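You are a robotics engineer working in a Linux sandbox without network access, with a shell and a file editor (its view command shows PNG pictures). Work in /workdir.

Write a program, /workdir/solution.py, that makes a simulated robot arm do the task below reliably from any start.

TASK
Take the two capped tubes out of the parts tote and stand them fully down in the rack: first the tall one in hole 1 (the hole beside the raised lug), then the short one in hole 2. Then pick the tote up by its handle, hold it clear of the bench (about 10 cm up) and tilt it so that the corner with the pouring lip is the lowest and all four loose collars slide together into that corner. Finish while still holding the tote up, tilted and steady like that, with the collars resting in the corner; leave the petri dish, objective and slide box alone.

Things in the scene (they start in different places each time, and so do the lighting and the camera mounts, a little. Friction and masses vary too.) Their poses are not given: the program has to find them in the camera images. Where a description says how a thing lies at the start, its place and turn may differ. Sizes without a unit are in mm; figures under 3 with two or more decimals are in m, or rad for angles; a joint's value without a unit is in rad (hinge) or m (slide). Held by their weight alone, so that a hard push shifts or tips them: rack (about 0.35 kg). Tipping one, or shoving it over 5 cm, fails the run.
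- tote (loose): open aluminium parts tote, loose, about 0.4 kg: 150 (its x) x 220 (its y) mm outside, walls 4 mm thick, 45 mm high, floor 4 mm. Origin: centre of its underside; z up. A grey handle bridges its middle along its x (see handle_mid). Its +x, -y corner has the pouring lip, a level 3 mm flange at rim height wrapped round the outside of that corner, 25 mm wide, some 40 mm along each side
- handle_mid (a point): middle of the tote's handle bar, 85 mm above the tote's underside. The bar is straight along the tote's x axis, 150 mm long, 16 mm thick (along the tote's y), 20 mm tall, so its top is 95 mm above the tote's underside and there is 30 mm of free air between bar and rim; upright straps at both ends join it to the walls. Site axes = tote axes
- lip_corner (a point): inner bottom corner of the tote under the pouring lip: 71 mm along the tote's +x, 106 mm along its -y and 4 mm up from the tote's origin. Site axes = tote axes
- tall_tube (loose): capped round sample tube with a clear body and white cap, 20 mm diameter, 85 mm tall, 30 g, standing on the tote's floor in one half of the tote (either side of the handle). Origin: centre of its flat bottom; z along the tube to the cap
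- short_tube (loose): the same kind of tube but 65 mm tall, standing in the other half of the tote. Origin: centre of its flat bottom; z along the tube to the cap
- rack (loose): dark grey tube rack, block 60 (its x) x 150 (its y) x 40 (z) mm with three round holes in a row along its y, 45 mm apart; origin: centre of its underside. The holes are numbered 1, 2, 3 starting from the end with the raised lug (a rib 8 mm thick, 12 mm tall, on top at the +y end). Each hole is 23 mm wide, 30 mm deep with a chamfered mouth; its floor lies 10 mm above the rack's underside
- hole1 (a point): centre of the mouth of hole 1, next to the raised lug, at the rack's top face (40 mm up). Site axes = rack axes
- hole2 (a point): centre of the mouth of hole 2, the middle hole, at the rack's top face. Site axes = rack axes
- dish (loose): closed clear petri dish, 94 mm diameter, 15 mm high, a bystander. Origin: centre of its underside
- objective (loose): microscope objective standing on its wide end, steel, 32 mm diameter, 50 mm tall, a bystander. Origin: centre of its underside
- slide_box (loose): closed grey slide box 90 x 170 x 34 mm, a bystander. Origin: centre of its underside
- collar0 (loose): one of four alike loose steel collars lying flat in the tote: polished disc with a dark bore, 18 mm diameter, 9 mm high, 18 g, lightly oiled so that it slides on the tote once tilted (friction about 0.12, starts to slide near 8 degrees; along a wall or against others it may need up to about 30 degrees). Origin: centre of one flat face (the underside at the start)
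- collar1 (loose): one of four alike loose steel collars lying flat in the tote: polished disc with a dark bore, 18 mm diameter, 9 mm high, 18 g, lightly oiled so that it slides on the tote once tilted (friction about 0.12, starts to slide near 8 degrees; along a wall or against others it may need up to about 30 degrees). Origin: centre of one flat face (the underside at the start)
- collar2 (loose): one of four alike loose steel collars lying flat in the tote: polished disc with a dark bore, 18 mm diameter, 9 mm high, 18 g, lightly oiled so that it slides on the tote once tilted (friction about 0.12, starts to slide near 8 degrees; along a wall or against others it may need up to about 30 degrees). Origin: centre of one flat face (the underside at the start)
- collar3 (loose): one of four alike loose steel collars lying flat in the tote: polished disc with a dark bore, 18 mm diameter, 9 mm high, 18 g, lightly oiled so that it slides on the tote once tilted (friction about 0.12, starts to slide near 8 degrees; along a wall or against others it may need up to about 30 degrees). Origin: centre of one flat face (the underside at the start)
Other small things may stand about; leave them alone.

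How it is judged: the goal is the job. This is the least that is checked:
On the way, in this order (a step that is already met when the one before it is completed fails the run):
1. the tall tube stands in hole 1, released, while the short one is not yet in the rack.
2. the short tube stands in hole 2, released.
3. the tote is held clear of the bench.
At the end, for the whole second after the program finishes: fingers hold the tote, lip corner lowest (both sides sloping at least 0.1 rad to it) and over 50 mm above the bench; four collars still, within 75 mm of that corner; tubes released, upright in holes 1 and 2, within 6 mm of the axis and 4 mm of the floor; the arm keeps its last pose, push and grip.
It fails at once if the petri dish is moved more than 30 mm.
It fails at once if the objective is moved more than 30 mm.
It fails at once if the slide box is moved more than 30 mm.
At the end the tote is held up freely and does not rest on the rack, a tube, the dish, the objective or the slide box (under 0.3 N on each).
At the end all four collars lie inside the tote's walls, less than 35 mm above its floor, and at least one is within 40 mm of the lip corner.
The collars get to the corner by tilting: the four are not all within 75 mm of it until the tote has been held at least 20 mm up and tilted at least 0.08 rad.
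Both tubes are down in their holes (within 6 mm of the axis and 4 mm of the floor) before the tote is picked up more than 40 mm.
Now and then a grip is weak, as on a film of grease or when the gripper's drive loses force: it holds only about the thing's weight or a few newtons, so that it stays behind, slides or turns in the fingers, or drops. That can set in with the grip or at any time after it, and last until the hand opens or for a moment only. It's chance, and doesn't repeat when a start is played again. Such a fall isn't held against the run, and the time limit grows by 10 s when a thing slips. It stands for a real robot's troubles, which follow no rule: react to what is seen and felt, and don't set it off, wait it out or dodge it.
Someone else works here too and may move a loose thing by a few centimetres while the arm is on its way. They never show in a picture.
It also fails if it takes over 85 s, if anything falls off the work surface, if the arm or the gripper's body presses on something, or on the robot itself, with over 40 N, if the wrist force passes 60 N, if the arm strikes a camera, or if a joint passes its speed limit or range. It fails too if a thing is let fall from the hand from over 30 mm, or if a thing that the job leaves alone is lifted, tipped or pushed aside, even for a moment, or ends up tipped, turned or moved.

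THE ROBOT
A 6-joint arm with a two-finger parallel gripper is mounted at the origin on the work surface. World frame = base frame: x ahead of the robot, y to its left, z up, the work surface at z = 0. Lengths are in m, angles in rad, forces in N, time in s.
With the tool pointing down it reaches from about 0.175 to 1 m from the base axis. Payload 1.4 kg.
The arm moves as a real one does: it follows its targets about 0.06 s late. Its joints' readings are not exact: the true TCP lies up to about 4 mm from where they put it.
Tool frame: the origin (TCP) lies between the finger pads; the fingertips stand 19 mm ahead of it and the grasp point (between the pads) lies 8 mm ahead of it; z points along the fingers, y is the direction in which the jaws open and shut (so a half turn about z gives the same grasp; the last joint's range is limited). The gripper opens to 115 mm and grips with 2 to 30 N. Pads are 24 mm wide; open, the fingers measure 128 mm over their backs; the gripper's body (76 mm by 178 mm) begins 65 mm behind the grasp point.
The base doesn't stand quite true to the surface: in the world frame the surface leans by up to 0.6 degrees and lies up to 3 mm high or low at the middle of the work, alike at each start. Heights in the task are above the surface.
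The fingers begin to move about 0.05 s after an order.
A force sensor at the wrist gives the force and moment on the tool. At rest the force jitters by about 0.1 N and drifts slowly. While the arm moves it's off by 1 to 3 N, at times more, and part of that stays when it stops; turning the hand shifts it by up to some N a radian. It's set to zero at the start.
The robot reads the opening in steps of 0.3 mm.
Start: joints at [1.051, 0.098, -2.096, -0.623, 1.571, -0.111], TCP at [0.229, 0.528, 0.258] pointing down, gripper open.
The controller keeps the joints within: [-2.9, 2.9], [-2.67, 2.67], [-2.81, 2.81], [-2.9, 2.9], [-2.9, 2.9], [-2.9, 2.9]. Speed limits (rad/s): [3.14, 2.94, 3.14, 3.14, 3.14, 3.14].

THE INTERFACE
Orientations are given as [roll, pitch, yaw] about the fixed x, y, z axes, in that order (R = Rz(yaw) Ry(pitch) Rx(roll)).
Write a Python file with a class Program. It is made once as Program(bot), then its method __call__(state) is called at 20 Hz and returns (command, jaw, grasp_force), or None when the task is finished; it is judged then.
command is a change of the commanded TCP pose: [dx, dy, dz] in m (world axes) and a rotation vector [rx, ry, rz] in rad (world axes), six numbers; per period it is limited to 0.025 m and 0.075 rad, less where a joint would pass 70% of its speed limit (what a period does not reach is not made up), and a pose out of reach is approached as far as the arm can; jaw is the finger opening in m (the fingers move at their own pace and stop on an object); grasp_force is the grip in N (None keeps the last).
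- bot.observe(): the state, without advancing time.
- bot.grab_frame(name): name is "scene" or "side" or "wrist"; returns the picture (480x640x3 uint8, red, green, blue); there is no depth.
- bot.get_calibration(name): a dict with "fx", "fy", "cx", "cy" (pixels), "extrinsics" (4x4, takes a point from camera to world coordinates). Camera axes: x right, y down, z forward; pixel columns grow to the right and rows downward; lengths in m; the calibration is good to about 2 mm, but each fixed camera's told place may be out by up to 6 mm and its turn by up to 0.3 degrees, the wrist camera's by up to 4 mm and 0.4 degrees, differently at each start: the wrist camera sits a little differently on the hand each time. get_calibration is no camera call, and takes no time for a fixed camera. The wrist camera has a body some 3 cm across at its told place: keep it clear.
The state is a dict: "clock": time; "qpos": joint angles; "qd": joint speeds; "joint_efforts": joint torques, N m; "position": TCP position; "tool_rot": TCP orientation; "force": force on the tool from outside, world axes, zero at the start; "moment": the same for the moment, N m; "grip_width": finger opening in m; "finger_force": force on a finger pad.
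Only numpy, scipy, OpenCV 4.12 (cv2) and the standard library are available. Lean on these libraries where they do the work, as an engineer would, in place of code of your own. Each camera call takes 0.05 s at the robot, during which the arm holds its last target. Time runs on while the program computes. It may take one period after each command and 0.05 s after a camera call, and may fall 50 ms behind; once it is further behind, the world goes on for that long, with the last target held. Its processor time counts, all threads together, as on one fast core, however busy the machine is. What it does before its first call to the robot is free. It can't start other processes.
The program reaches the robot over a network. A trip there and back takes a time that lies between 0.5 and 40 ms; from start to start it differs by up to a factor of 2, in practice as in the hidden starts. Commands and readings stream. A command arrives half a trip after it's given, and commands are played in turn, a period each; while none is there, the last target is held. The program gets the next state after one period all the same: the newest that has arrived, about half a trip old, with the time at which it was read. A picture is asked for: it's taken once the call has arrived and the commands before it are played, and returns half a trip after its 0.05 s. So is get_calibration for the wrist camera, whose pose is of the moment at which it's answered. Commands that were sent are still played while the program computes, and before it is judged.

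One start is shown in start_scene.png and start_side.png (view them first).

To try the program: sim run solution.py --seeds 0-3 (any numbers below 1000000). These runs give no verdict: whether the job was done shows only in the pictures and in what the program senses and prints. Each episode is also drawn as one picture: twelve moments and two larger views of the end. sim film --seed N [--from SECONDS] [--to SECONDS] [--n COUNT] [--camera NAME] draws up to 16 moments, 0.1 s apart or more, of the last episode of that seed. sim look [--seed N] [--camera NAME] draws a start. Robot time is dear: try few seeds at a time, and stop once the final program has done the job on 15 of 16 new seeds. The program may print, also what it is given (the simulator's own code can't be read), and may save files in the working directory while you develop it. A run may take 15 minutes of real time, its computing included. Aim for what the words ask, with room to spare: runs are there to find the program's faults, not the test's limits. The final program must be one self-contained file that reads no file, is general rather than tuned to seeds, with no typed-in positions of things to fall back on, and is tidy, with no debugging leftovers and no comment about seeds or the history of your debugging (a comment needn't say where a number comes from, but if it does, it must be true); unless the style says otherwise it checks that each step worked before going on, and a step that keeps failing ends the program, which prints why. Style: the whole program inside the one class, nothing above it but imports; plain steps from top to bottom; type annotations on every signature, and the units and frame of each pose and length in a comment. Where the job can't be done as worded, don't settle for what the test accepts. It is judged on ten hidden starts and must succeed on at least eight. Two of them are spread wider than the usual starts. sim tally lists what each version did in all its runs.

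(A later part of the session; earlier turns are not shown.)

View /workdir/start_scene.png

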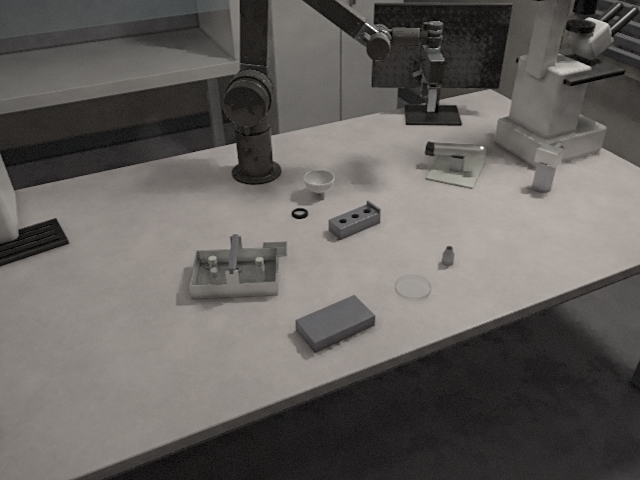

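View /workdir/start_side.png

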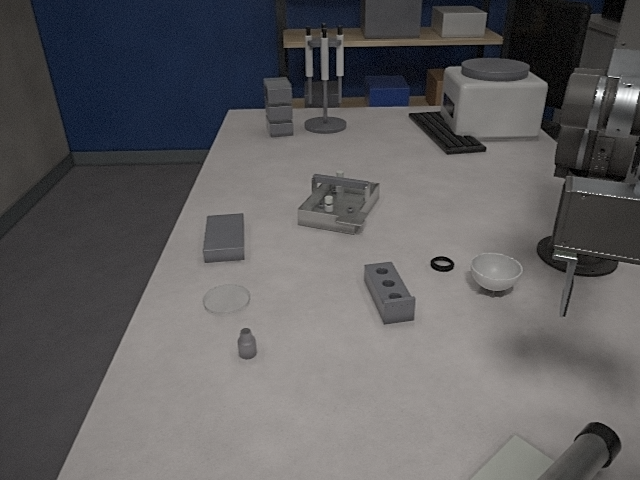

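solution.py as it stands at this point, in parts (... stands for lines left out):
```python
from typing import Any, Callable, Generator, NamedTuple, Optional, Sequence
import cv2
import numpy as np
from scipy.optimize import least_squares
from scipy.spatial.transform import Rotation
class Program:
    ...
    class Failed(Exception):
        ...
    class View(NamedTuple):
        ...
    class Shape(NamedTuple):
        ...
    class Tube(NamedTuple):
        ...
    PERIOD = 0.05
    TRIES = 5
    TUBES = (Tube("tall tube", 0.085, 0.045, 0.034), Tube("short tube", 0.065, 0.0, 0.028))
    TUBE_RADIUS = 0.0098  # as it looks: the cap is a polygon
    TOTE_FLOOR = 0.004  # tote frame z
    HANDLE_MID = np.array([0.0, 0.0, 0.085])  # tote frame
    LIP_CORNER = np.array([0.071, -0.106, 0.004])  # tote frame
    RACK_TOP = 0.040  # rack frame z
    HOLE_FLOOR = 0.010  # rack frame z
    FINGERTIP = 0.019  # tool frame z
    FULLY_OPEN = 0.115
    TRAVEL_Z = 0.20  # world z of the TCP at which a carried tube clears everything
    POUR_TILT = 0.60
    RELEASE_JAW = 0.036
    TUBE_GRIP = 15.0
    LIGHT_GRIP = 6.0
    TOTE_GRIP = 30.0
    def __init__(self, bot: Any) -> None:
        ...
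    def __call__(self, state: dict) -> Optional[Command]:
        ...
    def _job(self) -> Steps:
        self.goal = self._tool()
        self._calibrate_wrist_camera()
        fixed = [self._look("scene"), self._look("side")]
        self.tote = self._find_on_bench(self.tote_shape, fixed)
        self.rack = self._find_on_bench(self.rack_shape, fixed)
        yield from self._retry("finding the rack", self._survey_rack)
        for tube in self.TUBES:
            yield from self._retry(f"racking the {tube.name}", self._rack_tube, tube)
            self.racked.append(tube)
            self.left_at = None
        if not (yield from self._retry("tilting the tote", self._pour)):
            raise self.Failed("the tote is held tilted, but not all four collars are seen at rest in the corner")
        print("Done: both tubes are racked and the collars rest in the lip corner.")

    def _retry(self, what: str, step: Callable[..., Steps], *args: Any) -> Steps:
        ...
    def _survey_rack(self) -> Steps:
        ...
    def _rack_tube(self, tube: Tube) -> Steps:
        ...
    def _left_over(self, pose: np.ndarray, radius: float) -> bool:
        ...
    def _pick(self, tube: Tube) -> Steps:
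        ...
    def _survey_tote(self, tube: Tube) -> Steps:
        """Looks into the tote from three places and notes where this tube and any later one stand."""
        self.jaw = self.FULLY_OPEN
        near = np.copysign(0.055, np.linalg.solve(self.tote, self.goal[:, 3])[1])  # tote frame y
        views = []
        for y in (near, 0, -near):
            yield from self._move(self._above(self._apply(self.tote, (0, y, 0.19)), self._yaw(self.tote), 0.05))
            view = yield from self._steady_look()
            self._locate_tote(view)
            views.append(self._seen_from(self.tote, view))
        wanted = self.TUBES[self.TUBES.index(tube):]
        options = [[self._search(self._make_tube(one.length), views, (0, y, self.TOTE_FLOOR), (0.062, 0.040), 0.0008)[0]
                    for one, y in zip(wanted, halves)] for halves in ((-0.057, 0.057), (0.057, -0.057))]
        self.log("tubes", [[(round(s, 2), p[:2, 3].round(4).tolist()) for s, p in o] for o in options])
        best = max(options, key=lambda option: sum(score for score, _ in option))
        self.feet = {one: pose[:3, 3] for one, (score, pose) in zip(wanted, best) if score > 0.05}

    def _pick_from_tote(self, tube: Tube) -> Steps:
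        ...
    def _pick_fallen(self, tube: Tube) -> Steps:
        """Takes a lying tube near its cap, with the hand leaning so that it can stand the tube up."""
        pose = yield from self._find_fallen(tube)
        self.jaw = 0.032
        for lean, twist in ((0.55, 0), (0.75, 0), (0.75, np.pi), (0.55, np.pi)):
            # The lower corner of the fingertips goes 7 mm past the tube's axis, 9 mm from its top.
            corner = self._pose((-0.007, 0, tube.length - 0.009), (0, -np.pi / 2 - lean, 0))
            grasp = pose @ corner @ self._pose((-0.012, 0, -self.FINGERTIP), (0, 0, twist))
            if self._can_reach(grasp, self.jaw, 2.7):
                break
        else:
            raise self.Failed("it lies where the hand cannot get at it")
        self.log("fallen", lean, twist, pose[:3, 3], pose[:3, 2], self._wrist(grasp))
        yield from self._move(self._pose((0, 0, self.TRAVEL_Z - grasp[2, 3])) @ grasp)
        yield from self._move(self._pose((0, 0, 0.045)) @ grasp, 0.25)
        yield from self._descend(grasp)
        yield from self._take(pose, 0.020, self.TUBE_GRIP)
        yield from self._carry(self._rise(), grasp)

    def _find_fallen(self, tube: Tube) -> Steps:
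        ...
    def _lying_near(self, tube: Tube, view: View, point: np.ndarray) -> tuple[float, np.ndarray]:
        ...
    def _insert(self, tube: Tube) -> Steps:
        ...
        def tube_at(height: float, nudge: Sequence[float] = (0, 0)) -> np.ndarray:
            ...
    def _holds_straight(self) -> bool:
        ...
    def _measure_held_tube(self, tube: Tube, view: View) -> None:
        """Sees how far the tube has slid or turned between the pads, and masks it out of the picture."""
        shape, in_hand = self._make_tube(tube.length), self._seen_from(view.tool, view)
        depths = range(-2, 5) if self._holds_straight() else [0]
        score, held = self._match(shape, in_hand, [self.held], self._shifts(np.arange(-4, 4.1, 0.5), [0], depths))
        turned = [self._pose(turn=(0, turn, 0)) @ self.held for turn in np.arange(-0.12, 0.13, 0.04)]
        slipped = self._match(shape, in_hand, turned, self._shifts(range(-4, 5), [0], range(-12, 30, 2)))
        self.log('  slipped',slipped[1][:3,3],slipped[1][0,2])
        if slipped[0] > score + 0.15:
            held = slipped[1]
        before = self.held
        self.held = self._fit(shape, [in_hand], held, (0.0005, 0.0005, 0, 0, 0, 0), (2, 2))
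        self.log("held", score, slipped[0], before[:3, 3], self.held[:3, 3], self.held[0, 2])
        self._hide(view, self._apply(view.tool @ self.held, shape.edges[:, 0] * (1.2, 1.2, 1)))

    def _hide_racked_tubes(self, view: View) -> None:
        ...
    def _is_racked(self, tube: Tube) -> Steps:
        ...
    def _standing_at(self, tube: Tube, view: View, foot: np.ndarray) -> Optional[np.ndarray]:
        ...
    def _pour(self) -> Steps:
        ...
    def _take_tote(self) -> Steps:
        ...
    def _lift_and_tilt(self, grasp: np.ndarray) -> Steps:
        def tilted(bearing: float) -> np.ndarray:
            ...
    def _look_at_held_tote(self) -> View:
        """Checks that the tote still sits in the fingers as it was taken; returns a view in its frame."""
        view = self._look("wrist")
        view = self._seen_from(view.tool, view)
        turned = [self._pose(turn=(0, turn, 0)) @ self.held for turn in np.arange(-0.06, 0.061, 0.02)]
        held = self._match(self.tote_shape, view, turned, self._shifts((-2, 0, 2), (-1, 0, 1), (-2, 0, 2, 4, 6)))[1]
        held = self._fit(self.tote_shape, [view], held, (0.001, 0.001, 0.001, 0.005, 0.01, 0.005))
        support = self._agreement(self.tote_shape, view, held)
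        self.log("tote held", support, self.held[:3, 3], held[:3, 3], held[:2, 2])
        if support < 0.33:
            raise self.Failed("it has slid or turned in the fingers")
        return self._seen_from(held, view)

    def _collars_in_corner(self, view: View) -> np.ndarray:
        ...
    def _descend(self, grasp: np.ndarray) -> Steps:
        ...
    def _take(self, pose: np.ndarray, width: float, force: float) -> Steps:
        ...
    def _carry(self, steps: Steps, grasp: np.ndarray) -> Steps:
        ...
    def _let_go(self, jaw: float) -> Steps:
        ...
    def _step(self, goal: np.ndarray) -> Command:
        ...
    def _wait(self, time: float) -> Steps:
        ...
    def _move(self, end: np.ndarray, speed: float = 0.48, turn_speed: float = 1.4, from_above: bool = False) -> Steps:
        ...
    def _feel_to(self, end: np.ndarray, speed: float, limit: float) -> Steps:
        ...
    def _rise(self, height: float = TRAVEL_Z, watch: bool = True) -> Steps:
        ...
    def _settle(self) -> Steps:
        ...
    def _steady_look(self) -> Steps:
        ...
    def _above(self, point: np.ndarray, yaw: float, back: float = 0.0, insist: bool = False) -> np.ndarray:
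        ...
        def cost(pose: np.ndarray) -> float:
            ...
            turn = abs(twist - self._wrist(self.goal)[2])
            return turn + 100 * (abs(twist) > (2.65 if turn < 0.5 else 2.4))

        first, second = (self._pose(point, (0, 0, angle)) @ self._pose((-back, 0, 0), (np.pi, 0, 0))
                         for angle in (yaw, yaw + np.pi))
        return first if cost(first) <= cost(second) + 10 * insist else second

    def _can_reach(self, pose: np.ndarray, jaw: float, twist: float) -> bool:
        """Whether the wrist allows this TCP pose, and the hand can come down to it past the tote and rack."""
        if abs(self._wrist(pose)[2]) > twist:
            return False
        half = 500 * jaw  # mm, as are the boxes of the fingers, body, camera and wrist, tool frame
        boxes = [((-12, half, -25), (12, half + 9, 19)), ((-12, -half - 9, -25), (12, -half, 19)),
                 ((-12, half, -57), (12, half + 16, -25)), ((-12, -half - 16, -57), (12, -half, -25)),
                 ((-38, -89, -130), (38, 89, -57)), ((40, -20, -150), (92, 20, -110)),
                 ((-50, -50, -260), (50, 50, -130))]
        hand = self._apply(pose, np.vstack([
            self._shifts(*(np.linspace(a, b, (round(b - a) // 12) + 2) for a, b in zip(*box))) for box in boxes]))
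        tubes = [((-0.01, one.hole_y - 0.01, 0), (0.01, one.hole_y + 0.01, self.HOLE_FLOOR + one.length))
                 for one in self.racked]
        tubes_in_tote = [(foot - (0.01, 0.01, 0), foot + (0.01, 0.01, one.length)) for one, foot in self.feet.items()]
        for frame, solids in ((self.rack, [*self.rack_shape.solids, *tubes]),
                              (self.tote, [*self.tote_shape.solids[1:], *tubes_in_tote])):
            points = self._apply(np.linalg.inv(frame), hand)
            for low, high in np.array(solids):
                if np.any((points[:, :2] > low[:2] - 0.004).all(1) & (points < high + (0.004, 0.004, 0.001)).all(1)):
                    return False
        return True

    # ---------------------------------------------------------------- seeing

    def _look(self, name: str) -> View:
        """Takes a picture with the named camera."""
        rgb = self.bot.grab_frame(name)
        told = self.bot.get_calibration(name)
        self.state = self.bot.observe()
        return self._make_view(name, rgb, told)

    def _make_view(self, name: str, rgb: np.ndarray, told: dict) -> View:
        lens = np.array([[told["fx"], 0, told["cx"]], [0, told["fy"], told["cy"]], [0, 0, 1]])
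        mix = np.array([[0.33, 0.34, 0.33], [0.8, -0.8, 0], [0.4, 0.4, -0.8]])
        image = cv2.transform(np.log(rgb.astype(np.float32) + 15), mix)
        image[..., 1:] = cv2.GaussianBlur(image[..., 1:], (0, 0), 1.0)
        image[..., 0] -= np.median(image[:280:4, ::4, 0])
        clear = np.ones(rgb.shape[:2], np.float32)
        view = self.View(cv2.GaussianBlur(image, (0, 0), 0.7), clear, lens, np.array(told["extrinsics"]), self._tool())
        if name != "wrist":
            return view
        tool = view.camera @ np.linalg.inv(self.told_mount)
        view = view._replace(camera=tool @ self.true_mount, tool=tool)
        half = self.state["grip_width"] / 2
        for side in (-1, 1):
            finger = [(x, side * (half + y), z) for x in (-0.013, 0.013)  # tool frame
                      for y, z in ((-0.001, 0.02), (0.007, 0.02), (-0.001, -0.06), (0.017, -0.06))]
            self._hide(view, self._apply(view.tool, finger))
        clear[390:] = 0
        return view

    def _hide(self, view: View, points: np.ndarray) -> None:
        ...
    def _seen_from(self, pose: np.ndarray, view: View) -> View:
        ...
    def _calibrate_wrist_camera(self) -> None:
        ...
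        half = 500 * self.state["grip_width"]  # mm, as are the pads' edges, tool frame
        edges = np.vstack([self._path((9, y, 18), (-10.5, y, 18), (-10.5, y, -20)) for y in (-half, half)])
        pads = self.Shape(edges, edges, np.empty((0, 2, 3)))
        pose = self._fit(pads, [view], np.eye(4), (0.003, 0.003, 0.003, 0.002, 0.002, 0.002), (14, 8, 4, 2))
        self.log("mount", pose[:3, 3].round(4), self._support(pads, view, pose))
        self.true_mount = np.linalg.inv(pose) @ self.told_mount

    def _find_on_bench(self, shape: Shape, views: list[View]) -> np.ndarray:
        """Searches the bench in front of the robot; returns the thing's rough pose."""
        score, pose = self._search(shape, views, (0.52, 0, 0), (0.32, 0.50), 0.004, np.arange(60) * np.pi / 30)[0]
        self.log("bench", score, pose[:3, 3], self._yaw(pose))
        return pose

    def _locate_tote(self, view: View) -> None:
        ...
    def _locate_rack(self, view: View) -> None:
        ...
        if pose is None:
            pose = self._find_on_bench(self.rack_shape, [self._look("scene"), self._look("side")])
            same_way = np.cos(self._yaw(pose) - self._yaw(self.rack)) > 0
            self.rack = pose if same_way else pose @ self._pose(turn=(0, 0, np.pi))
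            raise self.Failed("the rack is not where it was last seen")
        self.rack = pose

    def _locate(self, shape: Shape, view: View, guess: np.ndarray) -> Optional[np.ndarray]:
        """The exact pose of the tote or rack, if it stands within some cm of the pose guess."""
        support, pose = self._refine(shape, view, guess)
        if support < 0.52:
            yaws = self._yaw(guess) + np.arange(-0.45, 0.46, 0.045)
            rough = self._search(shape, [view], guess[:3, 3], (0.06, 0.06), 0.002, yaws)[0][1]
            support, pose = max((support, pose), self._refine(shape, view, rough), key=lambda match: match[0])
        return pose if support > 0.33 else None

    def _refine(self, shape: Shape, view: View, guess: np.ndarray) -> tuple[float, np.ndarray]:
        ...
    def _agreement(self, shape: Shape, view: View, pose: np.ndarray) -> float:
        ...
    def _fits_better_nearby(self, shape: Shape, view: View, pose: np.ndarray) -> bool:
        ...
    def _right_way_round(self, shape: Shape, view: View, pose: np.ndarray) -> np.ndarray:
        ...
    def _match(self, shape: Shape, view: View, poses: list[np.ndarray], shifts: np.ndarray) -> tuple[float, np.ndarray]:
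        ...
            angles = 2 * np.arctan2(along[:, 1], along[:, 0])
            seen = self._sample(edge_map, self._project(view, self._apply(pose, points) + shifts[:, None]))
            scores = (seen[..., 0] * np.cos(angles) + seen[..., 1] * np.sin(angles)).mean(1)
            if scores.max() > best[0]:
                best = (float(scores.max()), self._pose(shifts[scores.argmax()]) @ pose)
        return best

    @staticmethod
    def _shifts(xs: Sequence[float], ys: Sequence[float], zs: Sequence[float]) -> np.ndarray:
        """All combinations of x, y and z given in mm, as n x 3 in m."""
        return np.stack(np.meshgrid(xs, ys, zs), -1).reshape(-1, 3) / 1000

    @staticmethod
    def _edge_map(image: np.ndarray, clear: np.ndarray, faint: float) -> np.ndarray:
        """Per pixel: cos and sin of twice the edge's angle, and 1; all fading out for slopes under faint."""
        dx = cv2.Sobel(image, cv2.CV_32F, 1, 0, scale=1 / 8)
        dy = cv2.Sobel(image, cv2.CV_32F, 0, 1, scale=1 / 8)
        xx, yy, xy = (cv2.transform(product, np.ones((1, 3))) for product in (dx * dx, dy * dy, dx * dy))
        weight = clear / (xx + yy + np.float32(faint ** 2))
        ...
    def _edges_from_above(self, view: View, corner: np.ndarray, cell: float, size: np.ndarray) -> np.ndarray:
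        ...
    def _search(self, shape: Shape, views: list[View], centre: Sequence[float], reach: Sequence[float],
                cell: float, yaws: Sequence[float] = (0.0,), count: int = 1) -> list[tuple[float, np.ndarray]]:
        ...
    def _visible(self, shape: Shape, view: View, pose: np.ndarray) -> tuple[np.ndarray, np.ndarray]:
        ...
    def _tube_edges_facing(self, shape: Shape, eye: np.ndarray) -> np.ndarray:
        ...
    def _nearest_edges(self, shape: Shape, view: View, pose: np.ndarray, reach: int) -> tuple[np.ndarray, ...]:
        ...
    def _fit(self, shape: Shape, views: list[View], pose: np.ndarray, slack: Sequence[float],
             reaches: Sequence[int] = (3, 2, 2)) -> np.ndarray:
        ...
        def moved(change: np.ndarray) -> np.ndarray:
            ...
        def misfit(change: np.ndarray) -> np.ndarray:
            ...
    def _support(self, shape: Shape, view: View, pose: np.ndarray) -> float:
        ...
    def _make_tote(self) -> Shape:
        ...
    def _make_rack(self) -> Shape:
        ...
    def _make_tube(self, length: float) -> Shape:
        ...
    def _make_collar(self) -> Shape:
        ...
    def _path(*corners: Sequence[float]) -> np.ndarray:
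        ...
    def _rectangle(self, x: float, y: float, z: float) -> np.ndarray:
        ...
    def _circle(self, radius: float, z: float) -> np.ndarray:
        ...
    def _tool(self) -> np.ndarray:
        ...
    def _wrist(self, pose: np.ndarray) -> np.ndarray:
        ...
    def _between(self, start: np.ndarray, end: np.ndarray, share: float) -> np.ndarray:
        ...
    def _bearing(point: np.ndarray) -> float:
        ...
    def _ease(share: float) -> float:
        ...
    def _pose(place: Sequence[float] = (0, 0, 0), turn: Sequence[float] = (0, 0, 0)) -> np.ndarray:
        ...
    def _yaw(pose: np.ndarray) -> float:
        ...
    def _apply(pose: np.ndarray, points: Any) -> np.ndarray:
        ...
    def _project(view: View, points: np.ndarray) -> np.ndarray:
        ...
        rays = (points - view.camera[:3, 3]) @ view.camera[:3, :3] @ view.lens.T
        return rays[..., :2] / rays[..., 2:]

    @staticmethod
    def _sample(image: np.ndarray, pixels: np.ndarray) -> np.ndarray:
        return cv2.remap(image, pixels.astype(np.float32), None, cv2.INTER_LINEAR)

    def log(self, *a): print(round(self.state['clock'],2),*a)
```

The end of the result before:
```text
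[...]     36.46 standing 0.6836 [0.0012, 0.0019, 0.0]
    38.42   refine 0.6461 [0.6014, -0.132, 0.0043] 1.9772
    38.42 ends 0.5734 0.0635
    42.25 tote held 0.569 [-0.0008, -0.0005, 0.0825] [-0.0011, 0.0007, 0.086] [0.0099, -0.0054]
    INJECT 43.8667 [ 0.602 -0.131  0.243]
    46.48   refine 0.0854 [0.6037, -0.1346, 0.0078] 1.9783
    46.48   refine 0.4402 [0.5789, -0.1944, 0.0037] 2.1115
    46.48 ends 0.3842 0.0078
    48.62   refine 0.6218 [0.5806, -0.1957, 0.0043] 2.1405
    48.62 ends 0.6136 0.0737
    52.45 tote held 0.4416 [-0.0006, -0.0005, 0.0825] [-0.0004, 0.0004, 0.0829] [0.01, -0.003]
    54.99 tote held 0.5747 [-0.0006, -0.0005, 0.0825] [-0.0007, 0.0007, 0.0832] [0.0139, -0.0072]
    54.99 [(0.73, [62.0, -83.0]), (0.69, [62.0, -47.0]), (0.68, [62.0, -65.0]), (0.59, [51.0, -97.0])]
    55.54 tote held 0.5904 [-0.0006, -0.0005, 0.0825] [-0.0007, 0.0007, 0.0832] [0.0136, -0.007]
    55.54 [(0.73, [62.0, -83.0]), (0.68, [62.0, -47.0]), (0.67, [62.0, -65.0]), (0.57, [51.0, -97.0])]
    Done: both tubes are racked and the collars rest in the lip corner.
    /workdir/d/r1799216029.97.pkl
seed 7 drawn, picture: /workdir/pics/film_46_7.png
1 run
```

```bash
cd /workdir; python3 - <<'E'
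import pickle,numpy as np
from scipy.spatial.transform import Rotation as Ro
A=[];b=[]
for f in ('d/r1799215982.96.pkl','d/r1799215901.78.pkl','d/r1799216029.97.pkl'):
  for st,g,j in pickle.load(open(f,'rb'))[1][::3]:
    q=st['qpos'];Rz=Ro.from_euler('z',q[0]).as_matrix();zt=Ro.from_euler('xyz',st['tool_rot']).as_matrix()[:,2]
    c=[[0,0,1],[0,1,0],[1,0,0]]
    for a in (q[1],q[1]-q[2],q[1]-q[2]+q[3]): c+=[[np.sin(a),0,np.cos(a)],[np.cos(a),0,-np.sin(a)]]
    A.append(np.c_[Rz@np.array(c).T,zt]);b.append(st['position'])
A=np.vstack(A);b=np.concatenate(b);x=np.linalg.lstsq(A,b,rcond=None)[0];print(x.round(4),np.abs(A@x-b).max())
E
sim film --seed 2 --from 24 --to 24.7 --n 2 --camera scene
```

```text
[ 0.277   0.0639  0.      0.4344  0.      0.4439 -0.      0.1684  0.
  0.1929] 1.1102230246251565e-15
picture: /workdir/pics/part_1_2.png
```

```bash
cd /workdir; cp solution.py withlogs.py; python3 - <<'E'
import re
s=open('solution.py').read()
def cut(a,b,new):
    global s
    i=s.index(a);j=s.index(b,i); s=s[:i]+new+s[j:]
def rep(a,b):
    global s
    assert a in s,a; s=s.replace(a,b)
s=s[:s.index("\n    def log(self")]
s=''.join(l for l in s.splitlines(True) if 'self.log(' not in l)
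rep("        before = self.held\n","")
rep("((0.55, 0), (0.75, 0), (0.75, np.pi), (0.55, np.pi))","((0.55, 0), (0.75, 0), (0.75, np.pi), (0.55, np.pi), (0.45, 0), (0.45, np.pi))")
cut("    def _can_reach(","    # ---------------------------------------------------------------- seeing",'''    def _can_reach(self, pose: np.ndarray, jaw: float, most_twist: float) -> bool:
        """Whether the wrist allows this TCP pose, and the arm can come down to it past the tote and rack."""
        pitch, _, twist = self._wrist(pose)
        plane = self._pose(self._apply(pose, (0, 0, -0.193)), (0, 0, self._bearing(pose[:3, 3])))
        joint4 = plane @ self._pose(turn=(0, pitch, 0)) @ self._pose((-0.168, 0, 0))  # sinks as the hand points outward
        if abs(twist) > most_twist or joint4[2, 3] < 0.105:
            return False
        half = 500 * jaw  # mm, as are the boxes of the fingers, body, camera and wrist, tool frame
        boxes = [((-12, half, -25), (12, half + 9, 19)), ((-12, -half - 9, -25), (12, -half, 19)),
                 ((-12, half, -57), (12, half + 16, -25)), ((-12, -half - 16, -57), (12, -half, -25)),
                 ((-38, -89, -130), (38, 89, -57)), ((40, -20, -150), (92, 20, -110)),
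                 ((-50, -50, -240), (50, 50, -130))]
        arm = np.vstack([self._apply(pose, self._fill(*box)) for box in boxes]
                        + [self._apply(joint4, self._fill((-55, -120, -55), (168, 55, 55)))])
        in_rack = [(np.array([0, tube.hole_y, self.HOLE_FLOOR]), tube) for tube in self.racked]
        in_tote = [(foot, tube) for tube, foot in self.feet.items()]
        for frame, shape, standing in ((self.rack, self.rack_shape, in_rack), (self.tote, self.tote_shape, in_tote)):
            points = self._apply(np.linalg.inv(frame), arm)
            tubes = [(foot - (0.01, 0.01, 0), foot + (0.01, 0.01, tube.length)) for foot, tube in standing]
            for low, high in [*shape.solids, *tubes]:
                if np.any((points[:, :2] > low[:2] - 0.004).all(1) & (points < high + (0.004, 0.004, 0.001)).all(1)):
                    return False
        return True

''')
rep('''    @staticmethod
    def _shifts(''','''    def _fill(self, low: Sequence[float], high: Sequence[float]) -> np.ndarray:
        """Points, in m, that fill a box whose opposite corners are given in mm."""
        return self._shifts(*(np.linspace(a, b, round(b - a) // 12 + 2) for a, b in zip(low, high)))

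    @staticmethod
    def _shifts(''')
cut("    def _find_on_bench(","    def _locate(",'''    def _find_on_bench(self, shape: Shape, views: list[View], wrong: Optional[np.ndarray] = None) -> np.ndarray:
        """Searches the bench in front of the robot; returns the thing's rough pose, if possible not the pose wrong."""
        matches = self._search(shape, views, (0.52, 0, 0), (0.32, 0.50), 0.004, np.arange(60) * np.pi / 30, count=2)
        repeated = wrong is not None and np.linalg.norm((matches[0][1] - wrong)[:2, 3]) < 0.02
        return matches[int(repeated)][1]

    def _locate_tote(self, view: View) -> None:
        """Updates the tote's pose from a wrist view; if it is not there, the fixed cameras give a new guess."""
        pose = self._locate(self.tote_shape, view, self.tote)
        if pose is None:
            self.tote = self._find_on_bench(self.tote_shape, self._fixed_views(), self.tote)
            raise self.Failed("the tote is not where it was expected")
        self.tote = pose

    def _locate_rack(self, view: View) -> None:
        """Updates the rack's pose from a wrist view; if it is not there, the fixed cameras give a new guess."""
        self._hide_racked_tubes(view)
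        pose = self._locate(self.rack_shape, view, self.rack)
        if pose is None:
            pose = self._find_on_bench(self.rack_shape, self._fixed_views(), self.rack)
            same_way = np.cos(self._yaw(pose) - self._yaw(self.rack)) > 0
            self.rack = pose if same_way else pose @ self._pose(turn=(0, 0, np.pi))
            raise self.Failed("the rack is not where it was expected")
        self.rack = pose

''')
rep('fixed = [self._look("scene"), self._look("side")]','fixed = self._fixed_views()')
rep('''    def _make_view(''','''    def _fixed_views(self) -> list[View]:
        return [self._look("scene"), self._look("side")]

    def _make_view(''')
rep("guess[:3, 3], (0.06, 0.06), 0.002, yaws)","guess[:3, 3], (0.075, 0.075), 0.002, yaws)")
rep("support > 0.33 else None","support > 0.31 else None")
cut("        turned = [self._pose(turn=(0, turn, 0)) @ self.held for turn in np.arange(-0.06","        return self._seen_from(held, view)",'''        turned = [self._pose(turn=(0, turn, 0)) @ self.held for turn in np.arange(-0.3, 0.31, 0.02)]
        held = self._match(self.tote_shape, view, turned, self._shifts((-2, 0, 2), (-1, 1), range(-2, 23, 3)))[1]
        held = self._fit(self.tote_shape, [view], held, (0.001, 0.001, 0.001, 0.005, 0.01, 0.005))
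        slid, swung = (held - self.held)[2, 3], abs((held - self.held)[0, 2])  # along the tool's z, about its y
        if slid > 0.008 or swung > 0.1 or self._agreement(self.tote_shape, view, held) < 0.22:
            raise self.Failed("it has slid or turned in the fingers")
''')
rep('''        self.feet = {one: pose[:3, 3] for one, (score, pose) in zip(wanted, best) if score > 0.05}''','''        least = 0.05 if self.left_at is None else 0.15  # a tube that was handled may no longer be standing
        self.feet = {one: pose[:3, 3] for one, (score, pose) in zip(wanted, best) if score > least}''')
open('solution.py','w').write(s)
E
cat solution.py
```

```text
from typing import Any, Callable, Generator, NamedTuple, Optional, Sequence

import cv2
import numpy as np
from scipy.optimize import least_squares
from scipy.spatial.transform import Rotation


class Program:
    """Racks the two tubes, then lifts the tote and tilts its collars into the lip corner.

    Lengths are in m, angles in rad, forces in N and times in s, unless a comment says mm.
    A pose is a 4x4 matrix from a thing's own frame to the world frame, unless its comment
    names another frame. Things are found by matching their edges to the pictures: roughly
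    with the fixed cameras, then exactly with the wrist camera just before they are touched.
    """

    class Failed(Exception):
        """A step did not work; the text says why."""

    class View(NamedTuple):
        image: np.ndarray  # per pixel: log brightness over the usual one, and two colour differences
        clear: np.ndarray  # per pixel: 1 where the hand is not in the way
        lens: np.ndarray  # 3x3 camera matrix, pixels
        camera: np.ndarray  # pose of the camera
        tool: np.ndarray  # pose of the TCP when the picture was taken

    class Shape(NamedTuple):
        edges: np.ndarray  # n x 2 x 3 ends of straight edges, own frame
        outline: np.ndarray  # the level ones among them that a search from above goes by
        solids: np.ndarray  # n x 2 x 3 opposite corners of boxes that hide edges, own frame
        mark: Optional[np.ndarray] = None  # the edges that tell one end from the other
        plain: float = 0.0  # radius within which its outline's inside shows no edges
        white: Sequence[float] = ()  # places along its own x that are brighter than the bench
        length: float = 0.0  # for a tube, which stands along its own z: its length

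    class Tube(NamedTuple):
        name: str
        length: float
        hole_y: float  # its hole's place along the rack's y
        depth: float  # how far the fingertips reach down past its top

    Command = tuple[np.ndarray, float, float]
    Steps = Generator[Command, None, Any]

    PERIOD = 0.05
    TRIES = 5
    TUBES = (Tube("tall tube", 0.085, 0.045, 0.034), Tube("short tube", 0.065, 0.0, 0.028))
    TUBE_RADIUS = 0.0098  # as it looks: the cap is a polygon
    TOTE_FLOOR = 0.004  # tote frame z
    HANDLE_MID = np.array([0.0, 0.0, 0.085])  # tote frame
    LIP_CORNER = np.array([0.071, -0.106, 0.004])  # tote frame
    RACK_TOP = 0.040  # rack frame z
    HOLE_FLOOR = 0.010  # rack frame z
    FINGERTIP = 0.019  # tool frame z
    FULLY_OPEN = 0.115
    TRAVEL_Z = 0.20  # world z of the TCP at which a carried tube clears everything
    POUR_TILT = 0.60
    RELEASE_JAW = 0.036
    TUBE_GRIP = 15.0
    LIGHT_GRIP = 6.0
    TOTE_GRIP = 30.0

    def __init__(self, bot: Any) -> None:
        cv2.setNumThreads(1)
        self.bot = bot
        self.tote_shape = self._make_tote()
        self.rack_shape = self._make_rack()
        self.collar_shape = self._make_collar()
        self.state: dict = {}
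        self.goal = np.eye(4)  # pose at which the TCP is wanted now
        self.told_mount = np.eye(4)  # pose of the wrist camera as the robot tells it, tool frame
        self.true_mount = np.eye(4)  # pose of the wrist camera as measured, tool frame
        self.tote = np.eye(4)  # pose of the tote as last seen
        self.rack = np.eye(4)  # pose of the rack as last seen
        self.feet: dict[Program.Tube, np.ndarray] = {}  # where tubes were seen to stand, tote frame
        self.racked: list[Program.Tube] = []
        self.held: Optional[np.ndarray] = None  # pose of the thing in the fingers, tool frame
        self.left_at: Optional[np.ndarray] = None  # world point at which it last left the fingers
        self.jaw = self.FULLY_OPEN
        self.grip = self.TUBE_GRIP
        self.steps = self._job()

    def __call__(self, state: dict) -> Optional[Command]:
        self.state = state
        try:
            return next(self.steps, None)
        except self.Failed as reason:
            print(f"Stopped: {reason}")
            return None

    # ---------------------------------------------------------------- the job

    def _job(self) -> Steps:
        self.goal = self._tool()
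        self._calibrate_wrist_camera()
        fixed = self._fixed_views()
        self.tote = self._find_on_bench(self.tote_shape, fixed)
        self.rack = self._find_on_bench(self.rack_shape, fixed)
        yield from self._retry("finding the rack", self._survey_rack)
        for tube in self.TUBES:
            yield from self._retry(f"racking the {tube.name}", self._rack_tube, tube)
            self.racked.append(tube)
            self.left_at = None
        if not (yield from self._retry("tilting the tote", self._pour)):
            raise self.Failed("the tote is held tilted, but not all four collars are seen at rest in the corner")
        print("Done: both tubes are racked and the collars rest in the lip corner.")

    def _retry(self, what: str, step: Callable[..., Steps], *args: Any) -> Steps:
        for _ in range(self.TRIES):
            try:
                return (yield from step(*args))
            except self.Failed as reason:
                print(f"{self.state['clock']:.1f} s, {what}: {reason}")
            yield from self._rise(watch=False)
        raise self.Failed(f"{what} failed {self.TRIES} times")

    def _survey_rack(self) -> Steps:
        """Looks at the whole rack, to be sure which end has the lug."""
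        yield from self._move(self._above(self._apply(self.rack, (0, 0, 0.25)), self._yaw(self.goal), 0.055))
        view = yield from self._steady_look()
        self._locate_rack(view)
        self.rack = self._right_way_round(self.rack_shape, view, self.rack)

    # ---------------------------------------------------------------- the tubes

    def _rack_tube(self, tube: Tube) -> Steps:
        if self.held is None and self._left_over(self.rack, 0.08):
            if (yield from self._is_racked(tube)):
                return
        if self.held is None:
            yield from self._pick(tube)
        yield from self._insert(tube)
        if not (yield from self._is_racked(tube)):
            raise self.Failed("it is not standing in its hole")

    def _left_over(self, pose: np.ndarray, radius: float) -> bool:
        """Whether the tube left the fingers within radius of the thing at this pose, seen from above."""
        return self.left_at is not None and np.linalg.norm((self.left_at - pose[:3, 3])[:2]) < radius

    def _pick(self, tube: Tube) -> Steps:
        if tube not in self.feet and (self.left_at is None or self._left_over(self.tote, 0.14)):
            yield from self._survey_tote(tube)
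        if tube in self.feet:
            yield from self._pick_from_tote(tube)
        elif self.left_at is not None:
            yield from self._pick_fallen(tube)
        else:
            raise self.Failed("it is not seen standing in the tote")

    def _survey_tote(self, tube: Tube) -> Steps:
        """Looks into the tote from three places and notes where this tube and any later one stand."""
        self.jaw = self.FULLY_OPEN
        near = np.copysign(0.055, np.linalg.solve(self.tote, self.goal[:, 3])[1])  # tote frame y
        views = []
        for y in (near, 0, -near):
            yield from self._move(self._above(self._apply(self.tote, (0, y, 0.19)), self._yaw(self.tote), 0.05))
            view = yield from self._steady_look()
            self._locate_tote(view)
            views.append(self._seen_from(self.tote, view))
        wanted = self.TUBES[self.TUBES.index(tube):]
        options = [[self._search(self._make_tube(one.length), views, (0, y, self.TOTE_FLOOR), (0.062, 0.040), 0.0008)[0]
                    for one, y in zip(wanted, halves)] for halves in ((-0.057, 0.057), (0.057, -0.057))]
        best = max(options, key=lambda option: sum(score for score, _ in option))
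        least = 0.05 if self.left_at is None else 0.15  # a tube that was handled may no longer be standing
        self.feet = {one: pose[:3, 3] for one, (score, pose) in zip(wanted, best) if score > least}

    def _pick_from_tote(self, tube: Tube) -> Steps:
        """Takes the standing tube from above, with the jaws opening along the handle."""
        foot = self.feet.pop(tube)
        side = np.sign(foot[1])
        dodge = side * max(0.027 - abs(foot[1]), 0) * self.tote[:3, 1]  # world shift that clears the handle
        self.jaw = 0.045
        hover = self._above(self._apply(self.tote, (foot[0], foot[1], 0.13)) + dodge,
                            self._yaw(self.tote) + side * np.pi / 2, insist=abs(foot[1]) < 0.04)
        yield from self._move(hover, from_above=True)
        yield from self._settle()
        pose = self._standing_at(tube, self._look("wrist"), self._apply(self.tote, foot))
        if pose is None:
            raise self.Failed("it is no longer where it was seen")
        grasp = hover.copy()
        grasp[:3, 3] = self._apply(pose, (0, 0, tube.length - tube.depth + self.FINGERTIP)) + dodge
        yield from self._descend(grasp)
        yield from self._take(self._pose(pose[:3, 3], (0, 0, self._yaw(grasp))), 0.020, self.TUBE_GRIP)
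        yield from self._carry(self._rise(), grasp)

    def _pick_fallen(self, tube: Tube) -> Steps:
        """Takes a lying tube near its cap, with the hand leaning so that it can stand the tube up."""
        pose = yield from self._find_fallen(tube)
        self.jaw = 0.032
        for lean, twist in ((0.55, 0), (0.75, 0), (0.75, np.pi), (0.55, np.pi), (0.45, 0), (0.45, np.pi)):
            # The lower corner of the fingertips goes 7 mm past the tube's axis, 9 mm from its top.
            corner = self._pose((-0.007, 0, tube.length - 0.009), (0, -np.pi / 2 - lean, 0))
            grasp = pose @ corner @ self._pose((-0.012, 0, -self.FINGERTIP), (0, 0, twist))
            if self._can_reach(grasp, self.jaw, 2.7):
                break
        else:
            raise self.Failed("it lies where the hand cannot get at it")
        yield from self._move(self._pose((0, 0, self.TRAVEL_Z - grasp[2, 3])) @ grasp)
        yield from self._move(self._pose((0, 0, 0.045)) @ grasp, 0.25)
        yield from self._descend(grasp)
        yield from self._take(pose, 0.020, self.TUBE_GRIP)
        yield from self._carry(self._rise(), grasp)

    def _find_fallen(self, tube: Tube) -> Steps:
        """Looks around the place where the tube left the fingers; returns its pose, with its x up."""
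        self.jaw = self.FULLY_OPEN
        shape, start = self._make_tube(tube.length), self.left_at
        for dx, dy in ((0, 0), (0.16, 0), (-0.12, 0), (0.05, 0.25), (0.05, -0.25)):
            spot = np.array([np.clip(start[0] + dx, 0.30, 0.80), np.clip(start[1] + dy, -0.45, 0.45), 0.27])
            yield from self._move(self._above(spot, 0.0, 0.03))
            far = yield from self._steady_look()
            score, pose = self._lying_near(tube, far, spot)
            if score < 0.26:
                continue
            middle = self._apply(pose, (0, 0, tube.length / 2))
            yield from self._move(self._above(np.r_[middle[:2], 0.16], self._yaw(self.goal)))
            yield from self._settle()
            near = self._look("wrist")
            turned = [pose @ self._pose(turn=(yaw, 0, 0)) for yaw in np.arange(-0.09, 0.1, 0.03)]
            score, pose = self._match(shape, near, turned, self._shifts(range(-5, 6), range(-5, 6), (-2, 0, 2)))
            if score > 0.22:
                self.left_at = middle
                return self._fit(shape, [near, far], pose, (0.0005, 0.002, 0.002, 0.02, 0, 0))
            yield from self._rise()
        raise self.Failed("it is not seen lying anywhere near")

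    def _lying_near(self, tube: Tube, view: View, point: np.ndarray) -> tuple[float, np.ndarray]:
        """Score and pose of the best match for the tube lying on the bench, in the tote or on the rack."""
        shape, half = self._make_tube(tube.length), 500 * tube.length  # mm, like the outline: x runs to the cap
        ends = np.array([(28 - half, 47.5 - half), (half - 13, half)])  # of the label and the cap
        outline = np.vstack([self._path((a, y, 14), (b, y, 14)) for a, b in ends for y in (-10, 10)]
                            + [self._path((x, -8, 14), (x, 8, 14)) for x in ends.ravel()])
        lying = self.Shape(outline, outline, shape.solids, white=tuple(ends.mean(1) / 1000))
        lay = self._pose((-tube.length / 2, 0, 0.010), np.pi * np.sqrt([0.5, 0, 0.5]))  # the tube in that frame
        yaws, best = np.arange(40) * np.pi / 20, (-1.0, lay)
        for centre, span in (((*point[:2], self.rack[2, 3]), (0.16, 0.25)),
                             (self._apply(self.rack, (0, 0, self.RACK_TOP)), (0.08, 0.08))):
            for _, rough in self._search(lying, [view], centre, span, 0.002, yaws, count=2):
                on_rack = np.all(np.abs(np.linalg.solve(self.rack, rough[:, 3])[:2]) < (0.04, 0.085))
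                if on_rack != (centre[2] > self.rack[2, 3]):
                    continue
                turned = [rough @ self._pose(turn=(0, 0, yaw)) @ lay for yaw in np.arange(-0.15, 0.16, 0.03)]
                score, pose = self._match(shape, view, turned, self._shifts(range(-4, 5), range(-4, 5), (0, 3)))
                whites = self._apply(pose, [(0, 0, 0.037), (0, 0, tube.length - 0.006)]) + (0, 0, 0.008)
                score += min(self._sample(view.image, self._project(view, whites)[None])[..., 0].min() + 0.1, 0)
                best = max(best, (score, pose), key=lambda match: match[0])
        return best

    def _insert(self, tube: Tube) -> Steps:
        """Stands the held tube in its hole and lets go of it."""
        def tube_at(height: float, nudge: Sequence[float] = (0, 0)) -> np.ndarray:
            """The TCP pose that holds the tube upright, its foot this high over the hole's floor."""
            foot = self._apply(self.rack, (0, tube.hole_y, self.HOLE_FLOOR + height))
            return self._pose(foot, (0, 0, heading)) @ self._pose((*nudge, 0)) @ np.linalg.inv(self.held)

        # Choose the hand's heading: clear of everything known, with the least turning.
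        options = []
        for heading in self._yaw(self.goal) + np.arange(24) * np.pi / 12:
            seated = tube_at(0)
            if self._can_reach(seated, self.RELEASE_JAW, 2.2):
                options.append((np.abs(self._wrist(seated) - self._wrist(self.goal)).sum(), heading))
        if not options:
            raise self.Failed("there is no room for the hand at the hole")
        heading = min(options)[1]

        # See the hole from straight above, then again with the tube just over it.
        self.grip = self.TUBE_GRIP
        over = self._apply(self.rack, (0, tube.hole_y, self.TRAVEL_Z))
        yield from self._move(self._above(over, self._yaw(tube_at(0)), 0.06, insist=True))
        far = yield from self._steady_look()
        self._measure_held_tube(tube, far)
        self._locate_rack(far)
        yield from self._move(tube_at(0.045), from_above=True)
< truncated lines 275-689 >
...ores.argmax()]) @ pose)
        return best

    def _fill(self, low: Sequence[float], high: Sequence[float]) -> np.ndarray:
        """Points, in m, that fill a box whose opposite corners are given in mm."""
        return self._shifts(*(np.linspace(a, b, round(b - a) // 12 + 2) for a, b in zip(low, high)))

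    @staticmethod
    def _shifts(xs: Sequence[float], ys: Sequence[float], zs: Sequence[float]) -> np.ndarray:
        """All combinations of x, y and z given in mm, as n x 3 in m."""
        return np.stack(np.meshgrid(xs, ys, zs), -1).reshape(-1, 3) / 1000

    @staticmethod
    def _edge_map(image: np.ndarray, clear: np.ndarray, faint: float) -> np.ndarray:
        """Per pixel: cos and sin of twice the edge's angle, and 1; all fading out for slopes under faint."""
        dx = cv2.Sobel(image, cv2.CV_32F, 1, 0, scale=1 / 8)
        dy = cv2.Sobel(image, cv2.CV_32F, 0, 1, scale=1 / 8)
        xx, yy, xy = (cv2.transform(product, np.ones((1, 3))) for product in (dx * dx, dy * dy, dx * dy))
        weight = clear / (xx + yy + np.float32(faint ** 2))
        return cv2.GaussianBlur(cv2.merge([(yy - xx) * weight, -2 * xy * weight, (xx + yy) * weight]), (0, 0), 0.8)

    def _edges_from_above(self, view: View, corner: np.ndarray, cell: float, size: np.ndarray) -> np.ndarray:
        """Edge map and brightness of the picture cast on a level grid that starts at the world point corner."""
        grid = np.array([[cell, 0, corner[0]], [0, cell, corner[1]], [0, 0, corner[2]], [0, 0, 1]])
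        warp = view.lens @ np.linalg.inv(view.camera)[:3] @ grid
        flags = cv2.INTER_LINEAR | cv2.WARP_INVERSE_MAP
        image = cv2.warpPerspective(view.image, warp, tuple(size), flags=flags, borderMode=cv2.BORDER_REPLICATE)
        clear = cv2.warpPerspective(view.clear, warp, tuple(size), flags=flags)
        bright = np.clip(cv2.GaussianBlur(image[..., 0], (0, 0), 1.0), -0.6, 0.2) * clear
        return np.dstack([self._edge_map(image, clear, 0.006 + 5 * cell), bright])

    def _search(self, shape: Shape, views: list[View], centre: Sequence[float], reach: Sequence[float],
                cell: float, yaws: Sequence[float] = (0.0,), count: int = 1) -> list[tuple[float, np.ndarray]]:
        """Tries the shape level at every yaw and grid point within reach (x, y) of a world point.

        Returns the count best matches, each as a score of at most 1 and a pose.
        """
        rim = int(np.linalg.norm(shape.outline[..., :2], axis=2).max() / cell) + 2
        half = np.round(np.array(reach) / cell).astype(int)
        scores = np.zeros((len(yaws), 2 * half[1] + 1, 2 * half[0] + 1), np.float32)
        total = np.zeros(len(yaws), np.float32)
        for height in np.unique(shape.outline[:, 0, 2]):
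            corner = centre + np.r_[-(half + rim) * cell, height]
            seen = sum(self._edges_from_above(view, corner, cell, 2 * (half + rim) + 1) for view in views) / len(views)
            seen = np.ascontiguousarray(seen[..., [0, 1] + [2] * bool(shape.plain) + [3] * bool(shape.white)])
            level = shape.outline[shape.outline[:, 0, 2] == height]
            for index, yaw in enumerate(yaws):
                template = np.zeros((2 * rim + 1, 2 * rim + 1, seen.shape[2]), np.float32)
                for start, end in self._apply(self._pose(turn=(0, 0, yaw)), level)[..., :2] / cell + rim:
                    angle = 2 * np.arctan2(end[1] - start[1], end[0] - start[0])
                    cv2.line(template, np.round(start).astype(int), np.round(end).astype(int),
                             (np.cos(angle), np.sin(angle)))
                drawn = np.count_nonzero(template.any(2))
                if shape.plain:
                    inside = shape.plain / cell
                    cv2.circle(template, (rim, rim), round(inside), (0, 0, -drawn / (np.pi * inside ** 2)), -1)
                for x in np.array(shape.white) / cell:
                    template[round(rim + x * np.sin(yaw)), round(rim + x * np.cos(yaw)), 2] = 0.4 * drawn
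                scores[index] += cv2.matchTemplate(seen, template, cv2.TM_CCORR)
                total[index] += drawn
        scores /= total[:, None, None]
        matches = []
        for _ in range(count):
            index, row, column = np.unravel_index(scores.argmax(), scores.shape)
            place = centre + np.r_[((column, row) - half) * cell, 0]
            matches.append((float(scores[index, row, column]), self._pose(place, (0, 0, yaws[index]))))
            rows, columns = np.ogrid[:scores.shape[1], :scores.shape[2]]
            scores[:, np.hypot(rows - row, columns - column) < 1.4 * rim] = -1
        return matches

    def _visible(self, shape: Shape, view: View, pose: np.ndarray) -> tuple[np.ndarray, np.ndarray]:
        """Points along the shape's edges that the camera can see, and the edges' directions; own frame."""
        eye = np.linalg.solve(pose, view.camera[:, 3])[:3]
        edges = self._tube_edges_facing(shape, eye) if shape.length else shape.edges
        along = edges[:, 1] - edges[:, 0]
        lengths = np.linalg.norm(along, axis=1)
        counts = np.ceil(lengths / 0.003).astype(int)
        shares = np.concatenate([(np.arange(count) + 0.5) / count for count in counts])
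        points = np.repeat(edges[:, 0], counts, 0) + shares[:, None] * np.repeat(along, counts, 0)
        directions = np.repeat(along / lengths[:, None], counts, 0)
        rays = eye - points + 1e-9
        crossings = (shape.solids[None] - points[:, None, None]) / rays[:, None, None]
        enter, leave = crossings.min(2).max(2), crossings.max(2).min(2)
        hidden = (leave > np.maximum(enter, 0) + 0.003).any(1)
        keep = ~hidden & (self._sample(view.clear, self._project(view, self._apply(pose, points))[None])[0] > 0.99)
        return points[keep], directions[keep]

    def _tube_edges_facing(self, shape: Shape, eye: np.ndarray) -> np.ndarray:
        """The parts of a tube's rings that face an eye point, and its two flanks; own frame."""
        middles = shape.edges.mean(1)
        facing = ((eye - middles)[:, :2] * middles[:, :2]).sum(1) > 0
        facing |= (middles[:, 2] > shape.length - 0.001) & (eye[2] > shape.length)
        across = self.TUBE_RADIUS * np.array([-eye[1], eye[0], 0]) / np.hypot(*eye[:2])
        flanks = [(side * across, side * across + (0, 0, shape.length)) for side in (-1, 1)]
        return np.vstack([shape.edges[facing], flanks]) if np.hypot(*eye[:2]) > 0.03 else shape.edges[facing]

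    def _nearest_edges(self, shape: Shape, view: View, pose: np.ndarray, reach: int) -> tuple[np.ndarray, ...]:
        """Looks across each visible edge point for the strongest image edge within reach pixels.

        Returns the points (own frame), the pixels found, the edges' normals in the picture
        and a weight from 0 (no edge) to 1.
        """
        points, directions = self._visible(shape, view, pose)
        if not len(points):
            return points, np.empty((0, 2)), np.empty((0, 2)), np.empty(0)
        pixels = self._project(view, self._apply(pose, points))
        tangents = self._project(view, self._apply(pose, points + 1e-4 * directions)) - pixels
        tangents /= np.linalg.norm(tangents, axis=1, keepdims=True)
        normals = tangents[:, ::-1] * (-1, 1)
        offsets = np.arange(-reach - 0.75, reach + 0.8, 0.25)
        across = pixels[:, None] + offsets[:, None] * normals[:, None]
        profile = sum(self._sample(view.image, across + shift * tangents[:, None]) for shift in (-1.5, 0, 1.5)) / 3
        slope = np.linalg.norm(profile[:, 4:] - profile[:, :-4], axis=2)
        peaks = slope[:, 1:-1] * ((slope[:, 1:-1] >= slope[:, :-2]) & (slope[:, 1:-1] >= slope[:, 2:]))
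        offsets = offsets[3:-3]
        best = (peaks / (1 + (offsets / reach) ** 2)).argmax(1)
        strength = peaks[np.arange(len(best)), best] ** 2
        return points, pixels + offsets[best, None] * normals, normals, strength / (strength + 0.02 ** 2)

    def _fit(self, shape: Shape, views: list[View], pose: np.ndarray, slack: Sequence[float],
             reaches: Sequence[int] = (3, 2, 2)) -> np.ndarray:
        """Refines a pose until the shape's edges lie on those in the pictures.

        slack is how far the pose may be out along and about its own x, y and z; 0 fixes it.
        """
        def moved(change: np.ndarray) -> np.ndarray:
            return pose @ self._pose(*np.split(change * slack, 2))

        def misfit(change: np.ndarray) -> np.ndarray:
            trial = moved(change)
            gaps = [((self._project(view, self._apply(trial, points)) - pixels) * normals).sum(1) * weights
                    for view, (points, pixels, normals, weights) in zip(views, found)]
            return np.concatenate(gaps + [0.5 * change])

        change = np.zeros(6)
        for reach in reaches:
            found = [self._nearest_edges(shape, view, moved(change), reach) for view in views]
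            change = least_squares(misfit, change, loss="cauchy", f_scale=reach / 3, max_nfev=6).x
        return moved(change)

    def _support(self, shape: Shape, view: View, pose: np.ndarray) -> float:
        """The share of the shape's visible edges that the picture shows where this pose puts them."""
        points, pixels, _, weights = self._nearest_edges(shape, view, pose, 2)
        gaps = np.linalg.norm(self._project(view, self._apply(pose, points)) - pixels, axis=1)
        return float(np.sum(weights * (gaps < 0.9)) / max(len(points), 20))

    # ---------------------------------------------------------------- shapes (given in mm, own frame)

    def _make_tote(self) -> Shape:
        lip = self._path((35, -110, 45), (35, -135, 45), (100, -135, 45), (100, -70, 45), (75, -70, 45))
        rim = self._path((35, -110, 45), (-75, -110, 45), (-75, 110, 45), (75, 110, 45), (75, -70, 45))
        base, handle = self._rectangle(75, 110, 0), self._rectangle(74, 7.5, 94)
        edges = [lip, rim, base, handle, self._rectangle(71, 106, 45), self._rectangle(71, 106, 4)]
        outline = [lip, base, handle, self._rectangle(73, 108, 45)]
        solids = [((-75, -110, 0), (75, 110, 4)), ((-74, -7.5, 75), (74, 7.5, 94)),
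                  ((-75, -110, 0), (-71, 110, 45)), ((71, -110, 0), (75, 110, 45)),
                  ((-75, -110, 0), (75, -106, 45)), ((-75, 106, 0), (75, 110, 45)),
                  ((-75, -17, 45), (-71, 17, 87)), ((71, -17, 45), (75, 17, 87)),
                  ((35, -135, 42), (100, -110, 45)), ((75, -135, 42), (100, -70, 45))]
        return self.Shape(np.vstack(edges), np.vstack(outline), np.array(solids) / 1000, lip)

    def _make_rack(self) -> Shape:
        """Its bevels and chamfers put the edges that show a little inside the block's size."""
        x, y, z = 29.7, 74.7, 39.5
        top = self._path((-x, 67, z), (-x, -y, z), (x, -y, z), (x, 67, z), (-x, 67, z))
        lug = self._path((-x, 67, z + 12), (-x, y, z + 12), (x, y, z + 12), (x, 67, z + 12), (-x, 67, z + 12))
        holes = [self._circle(11.9, z) + (0, hole_y, 0) for hole_y in (-0.045, 0, 0.045)]
        edges = np.vstack([top, lug, self._rectangle(30, 75, 0), *holes])
        solids = [((-x, -y, 0), (x, y, z)), ((-x, 67, 0), (x, y, z + 12))]
        return self.Shape(edges, edges, np.array(solids) / 1000, lug)

    def _make_tube(self, length: float) -> Shape:
        """Its rings: the foot, both edges of the label and both edges of the cap."""
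        rings = [self._circle(1000 * self.TUBE_RADIUS, z) for z in (0, 28, 47.5, 1000 * length - 13, 1000 * length)]
        return self.Shape(np.vstack(rings), rings[-1], np.empty((0, 2, 3)), plain=0.007, length=length)

    def _make_collar(self) -> Shape:
        face = np.vstack([self._circle(9, 9), self._circle(4.5, 9)])
        return self.Shape(face, face, np.empty((0, 2, 3)))

    @staticmethod
    def _path(*corners: Sequence[float]) -> np.ndarray:
        """The edges, in m, that join corners given in mm."""
        return np.stack([corners[:-1], corners[1:]], axis=1) / 1000

    def _rectangle(self, x: float, y: float, z: float) -> np.ndarray:
        return self._path((x, y, z), (-x, y, z), (-x, -y, z), (x, -y, z), (x, y, z))

    def _circle(self, radius: float, z: float) -> np.ndarray:
        return self._path(*[(radius * np.cos(a), radius * np.sin(a), z) for a in np.linspace(0, 2 * np.pi, 33)])

    # ---------------------------------------------------------------- geometry

    def _tool(self) -> np.ndarray:
        """The pose of the TCP as the joints read it."""
        return self._pose(self.state["position"], Rotation.from_euler("xyz", self.state["tool_rot"]).as_rotvec())

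    def _wrist(self, pose: np.ndarray) -> np.ndarray:
        """How a TCP pose is tipped outward, tipped sideways and twisted: roughly the wrist's three joints."""
        upright = self._pose(turn=(0, 0, -self._bearing(pose[:3, 3]))) @ pose @ self._pose(turn=(np.pi, 0, 0))
        return Rotation.from_matrix(upright[:3, :3]).as_euler("YXZ")

    def _between(self, start: np.ndarray, end: np.ndarray, share: float) -> np.ndarray:
        """The TCP pose a share of the way along a straight line, with the wrist turning evenly."""
        place = start[:3, 3] + share * (end[:3, 3] - start[:3, 3])
        wrist = Rotation.from_euler("YXZ", (1 - share) * self._wrist(start) + share * self._wrist(end))
        turn = Rotation.from_euler("z", self._bearing(place)) * wrist * Rotation.from_euler("x", np.pi)
        return self._pose(place, turn.as_rotvec())

    @staticmethod
    def _bearing(point: np.ndarray) -> float:
        """The direction in which the arm points to reach a world point; its wrist is 64 mm off that plane."""
        return float(np.arctan2(point[1], point[0]) - np.arcsin(0.064 / np.hypot(point[0], point[1])))

    @staticmethod
    def _ease(share: float) -> float:
        return (1 - np.cos(np.pi * np.clip(share, 0, 1))) / 2

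    @staticmethod
    def _pose(place: Sequence[float] = (0, 0, 0), turn: Sequence[float] = (0, 0, 0)) -> np.ndarray:
        """The pose with this origin and rotation vector."""
        pose = np.eye(4)
        pose[:3, :3], pose[:3, 3] = cv2.Rodrigues(np.array(turn, float))[0], place
        return pose

    @staticmethod
    def _yaw(pose: np.ndarray) -> float:
        return float(np.arctan2(pose[1, 0], pose[0, 0]))

    @staticmethod
    def _apply(pose: np.ndarray, points: Any) -> np.ndarray:
        """Takes points from the pose's own frame to the frame the pose is given in."""
        return np.asarray(points) @ pose[:3, :3].T + pose[:3, 3]

    @staticmethod
    def _project(view: View, points: np.ndarray) -> np.ndarray:
        """The pixels at which world points appear."""
        rays = (points - view.camera[:3, 3]) @ view.camera[:3, :3] @ view.lens.T
        return rays[..., :2] / rays[..., 2:]

    @staticmethod
    def _sample(image: np.ndarray, pixels: np.ndarray) -> np.ndarray:
        return cv2.remap(image, pixels.astype(np.float32), None, cv2.INTER_LINEAR)
```

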